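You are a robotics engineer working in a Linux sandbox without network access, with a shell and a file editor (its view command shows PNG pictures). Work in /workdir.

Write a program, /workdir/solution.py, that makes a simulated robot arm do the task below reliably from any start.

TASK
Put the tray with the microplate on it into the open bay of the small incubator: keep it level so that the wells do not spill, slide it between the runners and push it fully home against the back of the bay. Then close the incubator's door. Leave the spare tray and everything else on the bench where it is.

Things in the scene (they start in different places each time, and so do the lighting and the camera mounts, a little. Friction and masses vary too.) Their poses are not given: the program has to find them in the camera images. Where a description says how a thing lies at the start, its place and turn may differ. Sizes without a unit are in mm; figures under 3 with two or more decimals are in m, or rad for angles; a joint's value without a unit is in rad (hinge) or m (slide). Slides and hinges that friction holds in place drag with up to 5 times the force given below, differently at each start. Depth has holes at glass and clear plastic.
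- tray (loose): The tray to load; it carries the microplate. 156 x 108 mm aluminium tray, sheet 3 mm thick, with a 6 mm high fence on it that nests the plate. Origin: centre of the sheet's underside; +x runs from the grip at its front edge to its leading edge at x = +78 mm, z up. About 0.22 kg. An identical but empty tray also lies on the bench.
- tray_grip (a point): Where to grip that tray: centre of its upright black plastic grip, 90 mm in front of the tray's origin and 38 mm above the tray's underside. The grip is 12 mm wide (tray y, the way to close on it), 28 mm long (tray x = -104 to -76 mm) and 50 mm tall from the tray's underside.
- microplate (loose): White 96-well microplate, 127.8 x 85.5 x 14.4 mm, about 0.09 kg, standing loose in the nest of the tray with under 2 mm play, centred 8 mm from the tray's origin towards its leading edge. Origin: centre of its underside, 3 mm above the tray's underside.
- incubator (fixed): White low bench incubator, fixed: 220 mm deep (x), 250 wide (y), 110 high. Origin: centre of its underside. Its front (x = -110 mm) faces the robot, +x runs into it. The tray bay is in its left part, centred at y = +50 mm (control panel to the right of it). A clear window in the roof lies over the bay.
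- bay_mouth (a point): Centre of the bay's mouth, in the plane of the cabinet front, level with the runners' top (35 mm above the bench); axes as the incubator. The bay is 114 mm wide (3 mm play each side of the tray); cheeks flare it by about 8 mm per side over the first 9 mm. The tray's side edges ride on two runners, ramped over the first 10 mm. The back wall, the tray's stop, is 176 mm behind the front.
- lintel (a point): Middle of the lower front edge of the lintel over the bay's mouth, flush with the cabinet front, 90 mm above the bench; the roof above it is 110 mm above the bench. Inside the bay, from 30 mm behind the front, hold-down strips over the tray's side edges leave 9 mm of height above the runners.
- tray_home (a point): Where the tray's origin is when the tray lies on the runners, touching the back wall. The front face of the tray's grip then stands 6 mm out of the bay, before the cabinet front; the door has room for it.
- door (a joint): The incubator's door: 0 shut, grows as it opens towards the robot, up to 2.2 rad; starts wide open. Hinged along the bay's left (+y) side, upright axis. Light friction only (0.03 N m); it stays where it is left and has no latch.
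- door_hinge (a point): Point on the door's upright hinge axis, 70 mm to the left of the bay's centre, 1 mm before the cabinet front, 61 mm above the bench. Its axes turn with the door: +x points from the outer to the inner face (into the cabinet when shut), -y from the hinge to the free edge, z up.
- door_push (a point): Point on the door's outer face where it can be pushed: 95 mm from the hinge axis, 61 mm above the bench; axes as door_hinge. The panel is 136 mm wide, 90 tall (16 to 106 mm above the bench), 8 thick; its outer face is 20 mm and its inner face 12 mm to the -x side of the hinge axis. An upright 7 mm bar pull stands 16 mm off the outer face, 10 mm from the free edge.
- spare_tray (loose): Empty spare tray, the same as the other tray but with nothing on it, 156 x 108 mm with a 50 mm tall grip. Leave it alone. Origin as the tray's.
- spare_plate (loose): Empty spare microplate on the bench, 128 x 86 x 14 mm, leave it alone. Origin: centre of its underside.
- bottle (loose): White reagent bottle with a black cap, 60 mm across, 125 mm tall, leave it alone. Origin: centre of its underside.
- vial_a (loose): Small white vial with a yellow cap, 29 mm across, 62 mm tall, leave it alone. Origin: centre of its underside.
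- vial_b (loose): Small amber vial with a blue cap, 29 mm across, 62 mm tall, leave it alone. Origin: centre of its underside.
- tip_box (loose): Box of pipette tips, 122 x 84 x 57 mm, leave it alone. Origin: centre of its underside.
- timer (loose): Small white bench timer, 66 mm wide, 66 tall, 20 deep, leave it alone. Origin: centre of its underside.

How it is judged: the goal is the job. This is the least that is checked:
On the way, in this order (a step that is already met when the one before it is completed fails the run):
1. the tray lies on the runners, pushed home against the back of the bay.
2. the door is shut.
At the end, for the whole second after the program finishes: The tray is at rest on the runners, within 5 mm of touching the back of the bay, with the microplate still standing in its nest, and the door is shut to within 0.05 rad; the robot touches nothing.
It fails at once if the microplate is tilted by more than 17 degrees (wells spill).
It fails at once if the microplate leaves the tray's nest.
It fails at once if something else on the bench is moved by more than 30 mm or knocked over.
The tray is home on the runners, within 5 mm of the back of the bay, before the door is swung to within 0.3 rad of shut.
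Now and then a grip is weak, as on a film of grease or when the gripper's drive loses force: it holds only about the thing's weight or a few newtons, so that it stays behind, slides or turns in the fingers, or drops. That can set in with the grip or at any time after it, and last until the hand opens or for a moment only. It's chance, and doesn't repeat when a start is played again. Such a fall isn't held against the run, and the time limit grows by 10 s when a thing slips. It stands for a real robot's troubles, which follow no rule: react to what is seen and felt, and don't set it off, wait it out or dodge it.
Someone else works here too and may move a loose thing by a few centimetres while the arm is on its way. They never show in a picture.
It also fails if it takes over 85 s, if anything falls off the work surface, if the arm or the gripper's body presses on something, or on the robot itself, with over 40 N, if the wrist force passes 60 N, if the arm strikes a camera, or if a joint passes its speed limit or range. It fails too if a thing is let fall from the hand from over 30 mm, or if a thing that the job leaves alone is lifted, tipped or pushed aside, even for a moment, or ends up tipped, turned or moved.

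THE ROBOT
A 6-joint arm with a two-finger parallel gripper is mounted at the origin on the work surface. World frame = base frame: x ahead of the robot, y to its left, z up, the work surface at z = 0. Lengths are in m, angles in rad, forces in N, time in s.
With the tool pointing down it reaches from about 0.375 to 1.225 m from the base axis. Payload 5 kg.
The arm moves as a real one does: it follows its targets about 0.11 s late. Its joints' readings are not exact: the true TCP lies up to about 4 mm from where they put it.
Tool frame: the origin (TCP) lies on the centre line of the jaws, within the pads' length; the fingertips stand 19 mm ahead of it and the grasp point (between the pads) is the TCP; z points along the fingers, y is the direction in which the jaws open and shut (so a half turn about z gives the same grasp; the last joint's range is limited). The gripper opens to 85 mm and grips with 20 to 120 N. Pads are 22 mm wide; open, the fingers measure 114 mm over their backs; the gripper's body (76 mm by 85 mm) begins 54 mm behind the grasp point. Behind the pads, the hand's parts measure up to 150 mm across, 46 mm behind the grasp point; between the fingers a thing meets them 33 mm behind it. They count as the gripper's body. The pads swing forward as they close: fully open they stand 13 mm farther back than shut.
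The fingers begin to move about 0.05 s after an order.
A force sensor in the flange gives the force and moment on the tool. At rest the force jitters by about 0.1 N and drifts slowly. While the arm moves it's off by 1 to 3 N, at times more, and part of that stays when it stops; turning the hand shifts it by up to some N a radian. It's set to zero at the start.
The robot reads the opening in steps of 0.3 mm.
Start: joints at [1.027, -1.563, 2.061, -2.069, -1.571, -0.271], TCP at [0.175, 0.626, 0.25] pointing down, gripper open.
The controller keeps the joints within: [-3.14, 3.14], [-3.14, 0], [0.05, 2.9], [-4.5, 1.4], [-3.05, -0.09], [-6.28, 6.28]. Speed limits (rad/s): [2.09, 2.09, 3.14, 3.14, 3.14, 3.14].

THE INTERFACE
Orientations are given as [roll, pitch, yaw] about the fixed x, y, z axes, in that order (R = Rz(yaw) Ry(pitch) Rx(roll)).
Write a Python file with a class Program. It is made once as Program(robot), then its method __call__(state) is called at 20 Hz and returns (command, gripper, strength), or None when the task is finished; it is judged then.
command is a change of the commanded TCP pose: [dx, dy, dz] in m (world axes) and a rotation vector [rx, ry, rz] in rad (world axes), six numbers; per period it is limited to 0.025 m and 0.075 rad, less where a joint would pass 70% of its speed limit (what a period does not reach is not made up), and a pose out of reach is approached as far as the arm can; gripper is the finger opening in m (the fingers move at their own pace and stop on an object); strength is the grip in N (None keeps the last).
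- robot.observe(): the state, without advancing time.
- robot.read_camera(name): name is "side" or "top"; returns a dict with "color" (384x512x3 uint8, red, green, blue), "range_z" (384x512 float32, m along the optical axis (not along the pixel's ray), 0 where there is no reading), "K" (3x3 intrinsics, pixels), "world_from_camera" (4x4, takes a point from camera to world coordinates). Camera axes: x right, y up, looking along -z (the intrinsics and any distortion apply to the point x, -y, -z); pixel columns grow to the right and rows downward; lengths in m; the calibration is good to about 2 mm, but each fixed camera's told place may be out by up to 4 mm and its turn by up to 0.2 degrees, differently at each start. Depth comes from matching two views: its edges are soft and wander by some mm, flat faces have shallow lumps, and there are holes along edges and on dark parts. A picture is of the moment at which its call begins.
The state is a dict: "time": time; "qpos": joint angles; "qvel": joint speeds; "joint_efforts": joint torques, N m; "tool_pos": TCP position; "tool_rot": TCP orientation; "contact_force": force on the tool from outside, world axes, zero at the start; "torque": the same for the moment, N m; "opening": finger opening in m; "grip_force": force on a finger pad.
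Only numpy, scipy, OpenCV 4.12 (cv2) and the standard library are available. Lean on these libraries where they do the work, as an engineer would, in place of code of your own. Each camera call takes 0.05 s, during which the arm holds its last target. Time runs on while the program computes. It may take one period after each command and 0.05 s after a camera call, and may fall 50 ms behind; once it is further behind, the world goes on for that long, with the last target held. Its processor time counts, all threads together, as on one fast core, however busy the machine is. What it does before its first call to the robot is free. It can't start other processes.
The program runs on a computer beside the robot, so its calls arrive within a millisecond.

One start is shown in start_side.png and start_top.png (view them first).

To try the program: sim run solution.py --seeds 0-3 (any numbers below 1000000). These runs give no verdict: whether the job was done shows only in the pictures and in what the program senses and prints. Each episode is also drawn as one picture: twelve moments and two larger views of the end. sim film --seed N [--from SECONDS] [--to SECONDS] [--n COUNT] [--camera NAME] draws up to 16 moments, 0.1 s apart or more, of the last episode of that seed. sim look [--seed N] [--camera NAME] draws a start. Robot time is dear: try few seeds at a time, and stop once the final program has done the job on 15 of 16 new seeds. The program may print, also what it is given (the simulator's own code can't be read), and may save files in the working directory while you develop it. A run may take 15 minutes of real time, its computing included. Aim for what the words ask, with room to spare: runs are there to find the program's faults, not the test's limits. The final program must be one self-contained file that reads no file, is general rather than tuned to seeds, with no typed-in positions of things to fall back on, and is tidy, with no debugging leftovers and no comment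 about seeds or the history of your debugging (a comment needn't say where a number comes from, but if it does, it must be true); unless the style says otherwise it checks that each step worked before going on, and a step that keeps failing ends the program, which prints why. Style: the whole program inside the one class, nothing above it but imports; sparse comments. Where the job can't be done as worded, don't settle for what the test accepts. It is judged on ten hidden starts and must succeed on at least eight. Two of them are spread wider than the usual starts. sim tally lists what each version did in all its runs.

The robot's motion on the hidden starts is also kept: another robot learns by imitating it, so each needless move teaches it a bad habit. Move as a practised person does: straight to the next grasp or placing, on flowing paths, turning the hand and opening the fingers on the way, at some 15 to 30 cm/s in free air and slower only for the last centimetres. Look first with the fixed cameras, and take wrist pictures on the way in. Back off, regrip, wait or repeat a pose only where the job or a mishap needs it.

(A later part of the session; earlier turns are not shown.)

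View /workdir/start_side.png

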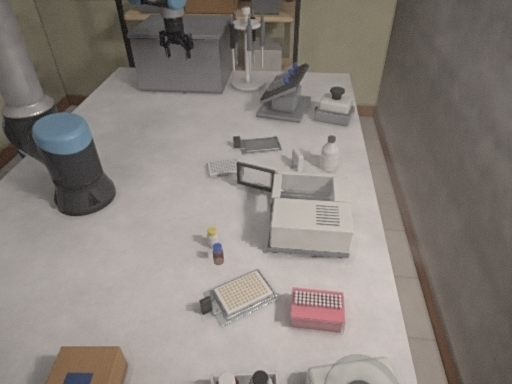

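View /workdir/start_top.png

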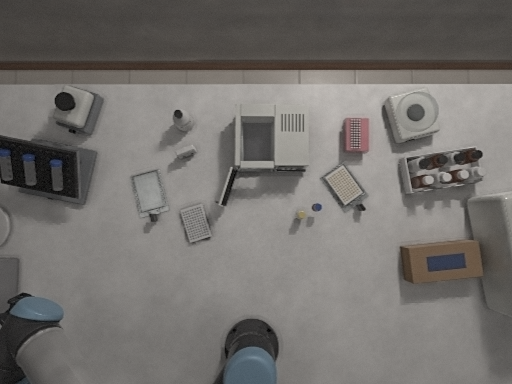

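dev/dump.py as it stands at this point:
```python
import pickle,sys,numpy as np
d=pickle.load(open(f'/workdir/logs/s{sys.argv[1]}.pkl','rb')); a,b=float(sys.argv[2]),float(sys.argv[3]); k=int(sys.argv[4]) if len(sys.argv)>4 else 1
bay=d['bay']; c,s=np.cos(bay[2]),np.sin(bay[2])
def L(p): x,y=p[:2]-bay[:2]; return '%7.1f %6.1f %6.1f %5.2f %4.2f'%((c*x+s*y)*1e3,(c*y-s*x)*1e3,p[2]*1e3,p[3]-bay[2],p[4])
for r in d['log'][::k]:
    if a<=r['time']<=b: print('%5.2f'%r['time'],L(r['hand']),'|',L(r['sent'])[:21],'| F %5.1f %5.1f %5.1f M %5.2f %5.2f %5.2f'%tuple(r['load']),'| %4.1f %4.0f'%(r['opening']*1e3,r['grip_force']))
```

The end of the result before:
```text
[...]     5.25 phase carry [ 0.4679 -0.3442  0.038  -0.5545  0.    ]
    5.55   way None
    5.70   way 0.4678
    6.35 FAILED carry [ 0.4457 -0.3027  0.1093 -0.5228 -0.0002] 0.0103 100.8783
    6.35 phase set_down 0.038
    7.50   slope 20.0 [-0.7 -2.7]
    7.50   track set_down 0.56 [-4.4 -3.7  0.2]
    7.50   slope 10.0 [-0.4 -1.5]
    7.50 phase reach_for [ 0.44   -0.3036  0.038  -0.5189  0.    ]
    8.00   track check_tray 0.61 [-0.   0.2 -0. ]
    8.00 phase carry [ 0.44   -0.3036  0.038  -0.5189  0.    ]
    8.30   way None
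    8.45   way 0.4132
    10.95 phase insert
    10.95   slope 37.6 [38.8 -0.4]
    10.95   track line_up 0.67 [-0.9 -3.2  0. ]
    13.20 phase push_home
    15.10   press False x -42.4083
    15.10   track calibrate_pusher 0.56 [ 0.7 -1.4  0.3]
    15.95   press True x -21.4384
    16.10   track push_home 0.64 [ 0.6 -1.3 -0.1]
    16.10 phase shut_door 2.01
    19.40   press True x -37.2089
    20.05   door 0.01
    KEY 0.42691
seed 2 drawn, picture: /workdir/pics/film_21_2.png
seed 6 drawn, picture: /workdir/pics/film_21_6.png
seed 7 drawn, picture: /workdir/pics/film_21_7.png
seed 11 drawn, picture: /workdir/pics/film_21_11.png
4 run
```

```bash
cd /workdir; sed -i "s/r\['grip_force'\]))/r['grip_force']),'| %.2f %.2f'%(r.get('wm',0),r.get('moment',0)))/" dev/dump.py; python3 dev/dump.py 6 4.9 6.6; echo; python3 dev/dump.py 11 5.2 7.6; echo;  python3 dev/dump.py 7 9.4 10.7; sim film --seed 11 --from 5.8 --to 7.3 --n 12 --camera side; sim tally
```

```text
 4.92  -218.7 -287.1   39.2 -0.08 -0.00 |  -218.6 -287.3   38.0 | F   4.5  -6.6  -0.3 M -0.19 -0.12  0.27 | 41.9    0 | -0.12 0.00
 4.97  -218.7 -287.1   38.4 -0.08 -0.00 |  -218.6 -287.3   38.0 | F   4.0  -7.0   0.1 M -0.20 -0.12  0.27 | 41.9    0 | -0.12 0.13
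 5.08  -218.6 -287.2   38.0 -0.08 -0.00 |  -218.6 -287.3   38.0 | F   4.4  -6.9   0.2 M -0.20 -0.12  0.27 | 41.9    0 | -0.12 0.13
 5.12  -218.6 -287.2   38.0 -0.08 -0.00 |  -218.6 -287.3   38.0 | F   4.3  -7.0   0.1 M -0.19 -0.12  0.27 | 36.2    0 | -0.12 0.13
 5.17  -218.6 -287.3   38.0 -0.08 -0.00 |  -218.6 -287.3   38.0 | F   4.1  -7.0   0.5 M -0.19 -0.12  0.26 | 28.8    0 | -0.11 0.13
 5.22  -218.6 -287.3   38.0 -0.08 -0.00 |  -218.6 -287.3   38.0 | F   4.0  -6.9   0.3 M -0.19 -0.11  0.27 | 21.2    0 | -0.12 0.13
 5.28  -218.6 -287.3   38.0 -0.08 -0.00 |  -218.6 -287.3   38.0 | F   4.3  -7.1   0.4 M -0.19 -0.12  0.26 | 13.6    0 | -0.11 0.13
 5.33  -218.4 -287.5   38.2 -0.08 0.00 |  -218.6 -287.3   38.0 | F   2.8  -6.3   6.4 M  0.52  0.12  0.31 | 10.6   98 | -0.15 0.13
 5.38  -218.4 -287.5   38.2 -0.08 0.00 |  -218.6 -287.3   38.0 | F   3.1  -6.5   6.5 M  0.27  0.11  0.31 | 10.6   98 | 0.15 0.13
 5.42  -218.4 -287.5   38.2 -0.08 0.00 |  -218.6 -287.3   39.0 | F   3.0  -6.4   6.8 M  0.29  0.11  0.32 | 10.6   98 | 0.11 0.13
 5.47  -218.4 -287.5   38.2 -0.08 0.00 |  -218.6 -287.2   41.8 | F   4.1  -6.2   4.2 M  0.24 -0.07  0.31 | 10.6   97 | 0.11 0.13
 5.53  -218.6 -287.3   38.6 -0.08 0.00 |  -218.6 -287.1   46.4 | F   4.1  -6.3  -1.6 M -0.09 -0.15  0.26 | 10.6   97 | -0.05 0.13
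 5.58  -218.7 -287.1   39.8 -0.08 -0.00 |  -218.5 -286.8   52.7 | F   4.7  -7.2  -1.9 M -0.13 -0.14  0.26 | 11.2   60 | -0.15 0.13
 5.62  -218.8 -286.9   42.6 -0.08 -0.00 |  -218.5 -286.2   60.7 | F   4.7  -6.9  -2.5 M -0.11 -0.18  0.26 | 11.2   46 | -0.15 0.13
 5.67  -218.8 -286.7   47.1 -0.08 -0.00 |  -218.8 -286.7   47.1 | F   5.0  -6.1  -2.1 M -0.12 -0.18  0.25 | 11.4   44 | -0.19 0.13
 5.72  -218.7 -286.5   52.2 -0.08 -0.00 |  -218.8 -286.7   47.1 | F   4.1  -4.8   3.5 M  0.04 -0.18  0.29 | 11.4   44 | -0.19 0.13
 5.78  -218.3 -287.0   52.4 -0.08 0.00 |  -218.8 -286.7   46.1 | F   4.3  -7.7  -0.6 M -0.25 -0.08  0.24 | 11.4   44 | -0.24 0.13
 5.83  -218.6 -286.8   49.7 -0.08 -0.00 |  -218.8 -286.7   44.6 | F   3.6  -7.0  -3.4 M -0.18  0.14  0.27 | 11.4   44 | 0.03 0.13
 5.88  -218.8 -286.6   47.7 -0.08 -0.00 |  -218.8 -286.7   43.1 | F   4.2  -6.7  -0.5 M -0.11 -0.11  0.26 | 11.4   44 | 0.13 0.13
 5.92  -218.8 -286.7   46.2 -0.08 -0.00 |  -218.8 -286.7   41.6 | F   3.1  -6.9   3.0 M -0.04 -0.40  0.30 | 11.4   44 | -0.15 0.13
 5.97  -218.7 -286.8   44.8 -0.08 -0.00 |  -218.8 -286.7   40.1 | F   2.8  -6.4   3.7 M  0.04 -0.50  0.31 | 11.4   45 | -0.40 0.13
 6.03  -218.6 -286.9   43.3 -0.08 -0.00 |  -218.8 -286.7   38.6 | F   3.0  -7.2   3.3 M  0.09 -0.49  0.31 | 11.4   44 | -0.49 0.13
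 6.08  -218.6 -286.9   41.8 -0.08 -0.00 |  -218.8 -286.7   38.0 | F   2.5  -6.5   4.7 M  0.07 -0.57  0.29 | 11.4   45 | -0.48 0.13
 6.12  -218.6 -286.9   40.4 -0.08 -0.00 |  -218.8 -286.7   38.0 | F   2.6  -7.1   3.6 M  0.04 -0.55  0.28 | 11.4   44 | -0.57 0.13
 6.17  -218.6 -286.9   39.2 -0.08 -0.00 |  -218.8 -286.7   38.0 | F   3.0  -6.8   3.7 M  0.05 -0.49  0.28 | 11.4   45 | -0.54 0.13
 6.22  -218.4 -287.1   38.9 -0.08 0.00 |  -218.8 -286.7   38.0 | F  -1.0  -3.5  26.6 M  1.29  0.51  0.40 | 11.4   48 | -0.52 0.13
 6.28  -218.2 -287.4   38.8 -0.08 0.00 |  -218.8 -286.7   38.0 | F  -0.9  -2.8  27.2 M  1.45  0.59  0.45 | 11.4   48 | 0.50 0.13
 6.33  -218.1 -287.5   38.8 -0.08 0.00 |  -218.8 -286.7   38.0 | F  -1.0  -2.5  26.8 M  1.49  0.63  0.46 | 11.4   48 | 0.61 0.13
 6.38  -218.5 -287.1   38.4 -0.08 0.00 |  -218.8 -286.7   38.0 | F   4.1  -6.2   0.1 M -0.15 -0.10  0.26 | 17.1    0 | 0.68 0.13
 6.42  -218.7 -286.8   38.1 -0.08 -0.00 |  -218.8 -286.7   38.0 | F   3.9  -6.4   0.0 M -0.18 -0.11  0.26 | 24.8    0 | -0.11 0.13
 6.47  -218.8 -286.8   38.0 -0.08 -0.00 |  -218.8 -286.7   38.0 | F   4.2  -6.7   0.3 M -0.18 -0.12  0.27 | 32.1    0 | -0.13 0.13
 6.53  -218.8 -286.8   38.0 -0.08 -0.00 |  -218.8 -286.7   38.0 | F   3.9  -6.8   0.0 M -0.18 -0.12  0.26 | 39.4    0 | -0.12 0.13
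 6.58  -218.8 -286.7   38.0 -0.08 -0.00 |  -218.1 -287.9   38.0 | F   3.9  -6.5   0.1 M -0.19 -0.13  0.27 | 41.9    0 | -0.12 0.13

 5.20   -70.9 -381.4   39.3 -0.37 -0.00 |   -70.8 -381.5   38.0 | F  -4.0   2.6   0.0 M  0.02 -0.01  0.04 | 41.9    0 | -0.01 0.00
 5.25   -70.9 -381.4   38.4 -0.37 -0.00 |   -70.8 -381.5   38.0 | F  -3.7   2.2   0.1 M  0.02 -0.02  0.04 | 41.9    0 | -0.02 0.23
 5.35   -70.8 -381.4   38.0 -0.37 -0.00 |   -70.8 -381.5   38.0 | F  -4.1   2.4   0.4 M  0.02 -0.02  0.03 | 41.9    0 | -0.02 0.23
 5.40   -70.8 -381.5   38.0 -0.37 -0.00 |   -70.8 -381.5   38.0 | F  -3.8   2.4   0.6 M  0.02 -0.02  0.03 | 36.2    0 | -0.02 0.23
 5.45   -70.8 -381.5   38.0 -0.37 -0.00 |   -70.8 -381.5   38.0 | F  -3.8   2.4   0.7 M  0.02 -0.03  0.03 | 28.8    0 | -0.02 0.23
 5.50   -70.8 -381.5   38.0 -0.37 -0.00 |   -70.8 -381.5   38.0 | F  -4.3   2.2   0.3 M -0.02 -0.00  0.04 | 21.2    0 | -0.03 0.23
 5.55   -70.8 -381.5   38.0 -0.37 -0.00 |   -70.8 -381.5   38.0 | F  -4.2   2.7   0.3 M  0.08 -0.02  0.04 | 13.6    0 | -0.00 0.23
 5.60   -70.5 -381.7   38.3 -0.37 0.00 |   -70.8 -381.5   38.0 | F  -3.1   0.9   3.2 M  0.01 -0.28 -0.03 | 10.6   97 | -0.06 0.23
 5.65   -70.5 -381.7   38.3 -0.37 0.00 |   -70.8 -381.5   38.0 | F  -3.2   1.5   3.7 M  0.15 -0.24 -0.01 | 10.6   97 | -0.24 0.23
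 5.70   -70.5 -381.7   38.3 -0.37 0.00 |   -70.8 -381.5   39.0 | F  -3.4   1.3   4.2 M  0.16 -0.24 -0.02 | 10.6   97 | -0.24 0.23
 5.75   -70.5 -381.7   38.3 -0.37 0.00 |   -70.8 -381.4   41.8 | F  -3.0   1.9   2.1 M  0.16 -0.29 -0.01 | 10.6   97 | -0.24 0.23
 5.80   -70.7 -381.5   38.6 -0.37 0.00 |   -71.1 -381.1   46.4 | F  -3.3   1.8  -1.9 M  0.06 -0.04  0.02 | 10.6   97 | -0.26 0.23
 5.85   -71.0 -381.3   39.8 -0.37 -0.00 |   -71.6 -380.4   52.6 | F  -3.6   1.7  -3.6 M  0.01  0.26  0.03 | 10.6   97 | -0.03 0.23
 5.90   -71.3 -381.0   42.5 -0.37 -0.00 |   -72.9 -378.8   60.4 | F  -3.4   2.5  -3.7 M -0.00  0.21  0.03 | 10.6   97 | 0.26 0.24
 5.95   -71.6 -380.6   46.9 -0.37 -0.00 |   -75.0 -376.1   69.6 | F  -3.0   2.2  -4.5 M -0.03  0.17  0.02 | 10.6   97 | 0.23 0.24
 6.00   -72.3 -379.7   52.9 -0.37 -0.00 |   -78.3 -371.9   79.6 | F  -3.1   1.7  -4.9 M -0.06  0.12  0.04 | 10.6   97 | 0.24 0.24
 6.05   -73.6 -378.0   60.5 -0.37 -0.00 |   -82.7 -366.4   89.1 | F  -2.6   0.7  -4.5 M -0.12  0.09  0.03 | 10.6   97 | 0.22 0.23
 6.10   -75.8 -375.3   69.3 -0.37 -0.00 |   -88.0 -359.9   97.6 | F  -3.1   0.8  -2.5 M -0.11  0.04  0.01 | 10.6   97 | 0.25 0.24
 6.15   -78.9 -371.3   78.7 -0.36 -0.00 |   -93.9 -352.5  104.8 | F  -1.9   2.3  -1.6 M -0.06  0.04  0.01 | 10.6   97 | 0.21 0.23
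 6.20   -83.1 -366.0   87.7 -0.36 -0.00 |  -100.4 -344.4  110.7 | F  -3.2   1.7  -2.0 M -0.05  0.07  0.03 | 10.6   97 | 0.23 0.23
 6.25   -88.0 -359.8   96.2 -0.35 -0.00 |  -107.3 -335.8  115.2 | F  -2.4  -0.4  -1.8 M -0.54 -0.12 -0.12 | 10.6   97 | 0.21 0.23
 6.30   -93.7 -352.7  103.5 -0.35 0.00 |  -114.4 -326.8  118.2 | F  -1.6   1.3  -1.8 M -0.07 -0.27  0.03 | 10.6   75 | 0.01 0.23
 6.35  -100.2 -344.7  109.3 -0.34 -0.00 |  -100.2 -344.6  109.3 | F  -2.1  -0.0  -2.1 M -0.07  0.19  0.02 | 10.3  101 | -0.12 0.23
 6.40  -106.0 -337.2  113.4 -0.33 -0.00 |  -100.2 -344.7  109.3 | F -10.9   7.2   1.7 M  0.89  1.35  0.09 | 10.3  101 | 0.08 0.23
 6.45  -105.7 -337.4  112.9 -0.33 -0.00 |  -100.2 -344.7  108.2 | F  -6.7   2.7  -2.8 M  0.17  0.63  0.04 | 10.3  101 | 0.28 0.23
 6.50  -103.0 -340.9  111.2 -0.34 0.00 |  -100.2 -344.7  105.4 | F  -4.1   1.2  -3.2 M -0.13 -0.02  0.03 | 10.3  101 | 0.19 0.23
 6.55  -101.4 -343.1  109.7 -0.34 0.00 |  -100.2 -344.7  100.9 | F  -3.8   2.2  -1.8 M -0.10  0.03  0.03 | 10.3  101 | 0.17 0.23
 6.60  -100.6 -344.1  107.7 -0.34 -0.00 |  -100.2 -344.7   95.0 | F  -4.3   2.7  -1.5 M -0.02  0.10  0.03 | 10.3  101 | 0.20 0.23
 6.65  -100.3 -344.5  104.6 -0.34 -0.00 |  -100.2 -344.7   89.0 | F  -4.2   2.8  -1.3 M -0.01  0.17  0.04 | 10.3  101 | 0.18 0.23
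 6.70  -100.2 -344.6  100.2 -0.34 -0.00 |  -100.2 -344.7   83.0 | F  -3.9   2.7  -2.7 M -0.00  0.16  0.05 | 10.3  101 | 0.20 0.23
 6.75  -100.2 -344.6   94.9 -0.34 -0.00 |  -100.2 -344.7   77.0 | F  -4.4   2.7  -0.7 M -0.01  0.18  0.04 | 10.3  101 | 0.18 0.23
 6.80  -100.2 -344.6   89.2 -0.34 -0.00 |  -100.2 -344.7   71.0 | F  -3.5   2.9  -3.4 M  0.02  0.18  0.02 | 10.3  101 | 0.19 0.23
 6.85  -100.2 -344.6   83.2 -0.34 -0.00 |  -100.2 -344.7   65.2 | F  -4.2   3.1  -2.1 M  0.03  0.19  0.01 | 10.3  101 | 0.18 0.23
 6.90  -100.3 -344.6   77.3 -0.34 -0.00 |  -100.2 -344.7   60.7 | F  -2.8   1.8  -1.3 M -0.00  0.20  0.05 | 10.3  101 | 0.18 0.23
 6.95  -100.3 -344.5   71.4 -0.34 -0.00 |  -100.2 -344.7   57.5 | F  -3.1   2.4  -2.5 M -0.00  0.21  0.06 | 10.3  101 | 0.21 0.23
 7.00  -100.4 -344.5   66.0 -0.34 -0.00 |  -100.2 -344.7   55.2 | F  -3.8   2.9  -2.6 M  0.05  0.20  0.04 | 10.3  101 | 0.21 0.23
 7.05  -100.2 -344.6   61.8 -0.34 -0.00 |  -100.2 -344.6   61.8 | F  -6.1   2.5   7.1 M  0.27 -0.88  0.05 | 10.3  102 | 0.17 0.23
 7.10  -100.0 -344.8   59.1 -0.34 0.00 |  -100.2 -344.6   61.8 | F  -5.6   1.1   5.9 M  0.13 -1.01  0.01 | 10.3  102 | -0.90 0.23
 7.15  -100.2 -344.6   59.2 -0.34 -0.00 |  -100.2 -344.6   61.8 | F  -3.3   2.9   2.9 M  0.22 -0.93  0.05 | 10.3  101 | -0.94 0.23
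 7.20  -100.1 -344.7   60.5 -0.34 -0.00 |  -100.2 -344.6   61.8 | F  -3.7   2.3   0.6 M  0.16 -0.30  0.07 | 10.3  101 | -0.96 0.23
 7.25  -100.2 -344.6   61.2 -0.34 -0.00 |  -100.2 -344.6   61.8 | F  -4.0   2.9  -0.8 M  0.08 -0.03  0.04 | 10.3  101 | -0.28 0.23
 7.30  -100.2 -344.6   61.5 -0.34 -0.00 |  -100.2 -344.6   61.8 | F  -4.1   2.0   0.2 M  0.01 -0.02  0.04 | 16.0    0 | -0.03 0.23
 7.35  -100.2 -344.6   61.7 -0.34 -0.00 |  -100.2 -344.6   61.8 | F  -4.1   2.5  -0.0 M  0.01 -0.02  0.04 | 23.7    0 | -0.03 0.23
 7.40  -100.2 -344.6   61.7 -0.34 -0.00 |  -100.2 -344.6   61.8 | F  -4.3   2.6   0.2 M  0.01 -0.01  0.03 | 31.0    0 | -0.01 0.23
 7.45  -100.2 -344.6   61.8 -0.34 -0.00 |  -100.2 -344.6   61.8 | F  -4.0   2.7   0.3 M  0.02 -0.01  0.03 | 38.6    0 | -0.02 0.23
 7.50  -100.2 -344.6   61.8 -0.34 -0.00 |  -102.9 -345.6   59.8 | F  -3.5   2.5   0.2 M  0.02 -0.01  0.05 | 41.9    0 | -0.02 0.23
 7.60  -100.3 -344.7   61.7 -0.34 -0.00 |  -104.2 -346.1   56.0 | F  -3.5   2.5   0.7 M  0.08 -0.08  0.04 | 41.9    0 | -0.01 0.23

 9.40   -61.0    3.7   72.0  0.00 0.30 |   -48.6    3.7   72.0 | F  -3.0  -4.6   0.7 M -0.06  0.79 -0.06 |  0.0    0 | 0.81 0.28
 9.45   -57.0    3.7   72.0  0.00 0.30 |   -44.6    3.7   72.0 | F  -3.8  -5.0   0.7 M -0.06  0.79 -0.06 |  0.0    0 | 0.79 0.28
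 9.50   -53.0    3.7   72.0  0.00 0.30 |   -41.5    3.7   72.0 | F  -3.0  -5.5   1.2 M -0.06  0.78 -0.06 |  0.0    0 | 0.79 0.28
 9.55   -49.0    3.7   72.0  0.00 0.30 |   -40.6    3.7   72.0 | F  -1.9  -3.8   1.3 M -0.07  0.76 -0.06 |  0.0    0 | 0.79 0.28
 9.60   -45.4    3.7   72.1  0.00 0.30 |   -40.4    3.7   72.0 | F  -2.2  -3.7   1.3 M -0.06  0.66 -0.05 |  0.0    0 | 0.81 0.28
 9.65   -42.8    3.7   72.1  0.00 0.30 |   -36.7    3.7   72.0 | F  -2.0  -4.9   1.2 M -0.08  0.65 -0.07 |  0.0    0 | 0.79 0.28
 9.75   -40.7    3.7   72.0  0.00 0.30 |   -33.7    3.7   72.0 | F  -3.5  -4.8   1.7 M -0.08  0.89 -0.07 |  0.0    1 | 0.78 0.28
 9.80   -39.2    3.7   71.9  0.00 0.30 |   -30.7    3.7   72.0 | F  -3.7  -5.0   1.4 M -0.07  0.87 -0.06 |  0.0    0 | 0.86 0.28
 9.85   -36.7    3.7   71.9  0.00 0.30 |   -27.7    3.7   72.0 | F  -2.3  -4.4   1.2 M -0.08  0.81 -0.07 |  0.0    0 | 0.75 0.28
 9.90   -33.9    3.7   72.0  0.00 0.30 |   -24.7    3.7   72.0 | F  -2.0  -5.2   0.8 M -0.08  0.80 -0.06 |  0.0    0 | 0.75 0.28
 9.95   -31.0    3.7   72.0  0.00 0.30 |   -21.7    3.7   72.0 | F  -2.3  -5.2   1.6 M -0.07  0.79 -0.06 |  0.0    0 | 0.78 0.28
10.00   -28.0    3.7   72.0  0.00 0.30 |   -20.0    3.7   72.0 | F  -2.5  -4.1   0.9 M -0.06  0.79 -0.05 |  0.0    0 | 0.78 0.28
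10.05   -25.1    3.7   72.0  0.00 0.30 |   -19.4    3.7   72.0 | F  -1.9  -4.6   0.5 M -0.07  0.74 -0.07 |  0.0    0 | 0.79 0.28
10.10   -22.5    3.7   72.0  0.00 0.30 |   -18.8    3.7   72.0 | F  -2.3  -4.7   0.6 M -0.07  0.70 -0.06 |  0.0    0 | 0.79 0.28
10.15   -20.8    3.7   72.0  0.00 0.30 |   -18.2    3.7   72.0 | F  -2.4  -5.1   0.2 M -0.07  0.73 -0.07 |  0.0    0 | 0.80 0.28
10.20   -19.7    3.7   72.0  0.00 0.30 |   -17.6    3.7   72.0 | F  -2.9  -5.0   0.5 M -0.08  0.77 -0.07 |  0.0    0 | 0.82 0.28
10.25   -19.0    3.7   72.0  0.00 0.30 |   -17.0    3.7   72.0 | F  -2.7  -4.4   0.8 M -0.08  0.78 -0.06 |  0.0    0 | 0.81 0.28
10.30   -18.3    3.7   72.0  0.00 0.30 |   -16.4    3.7   72.0 | F  -2.6  -4.6   1.3 M -0.07  0.78 -0.06 |  0.0    0 | 0.79 0.28
10.35   -17.7    3.7   72.0  0.00 0.30 |   -15.8    3.7   72.0 | F  -6.5  -3.8   2.6 M  0.11  1.58 -0.00 | -0.0    2 | 0.79 0.28
10.40   -17.3    3.8   71.8  0.00 0.30 |   -18.4    3.8   71.9 | F -12.9  -3.7   8.9 M  0.41  2.79  0.10 | -0.0    5 | 1.61 0.28
10.45   -17.1    3.9   71.7  0.00 0.30 |   -21.2    3.7   72.0 | F -17.1  -2.4  13.4 M  0.59  3.59  0.17 | -0.0    8 | 2.81 0.28
10.50   -17.5    3.8   71.8  0.00 0.30 |   -21.3    3.7   72.0 | F  -5.0  -3.3   4.7 M  0.38  1.20  0.10 | -0.0    2 | 3.68 0.28
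10.55   -18.8    3.8   72.0  0.00 0.30 |   -29.1    3.8   75.0 | F  -1.7  -5.3   1.5 M -0.07  0.64 -0.06 |  0.0    0 | 1.31 0.28
10.65   -21.2    3.7   72.1  0.00 0.30 |   -32.5    4.2   79.3 | F   0.0  -4.5   0.4 M -0.08  0.45 -0.07 |  0.0    0 | 0.63 0.28
10.70   -24.2    3.7   73.3  0.00 0.30 |   -35.5    5.0   85.8 | F  -1.8  -4.4  -0.2 M -0.09  0.56 -0.08 |  0.0    0 | 0.61 0.28
picture: /workdir/pics/part_0_11.png
version 1, dev/grab.py: 2 runs, on seeds 0-1; peak wrist force 0 N, highest fall 0 mm, largest shift of a thing to be left alone 0 mm
version 2, dev/grab.py: 10 runs, on seeds 2-11; peak wrist force 0 N, highest fall 0 mm, largest shift of a thing to be left alone 0 mm
version 3, dev/run.py: 1 runs, on seeds 0; peak wrist force 21 N, highest fall 0 mm, largest shift of a thing to be left alone 0 mm
version 4, dev/run.py: 4 runs, on seeds 1,5,7,9; peak wrist force 29 N, highest fall 2 mm, largest shift of a thing to be left alone 0 mm
version 5, dev/run.py: 4 runs, on seeds 2,6-7,11; peak wrist force 26 N, highest fall 4 mm, largest shift of a thing to be left alone 0 mm
The program as it stands hasn't run.
```

View /workdir/pics/part_0_11.png

View /workdir/pics/film_21_11.png

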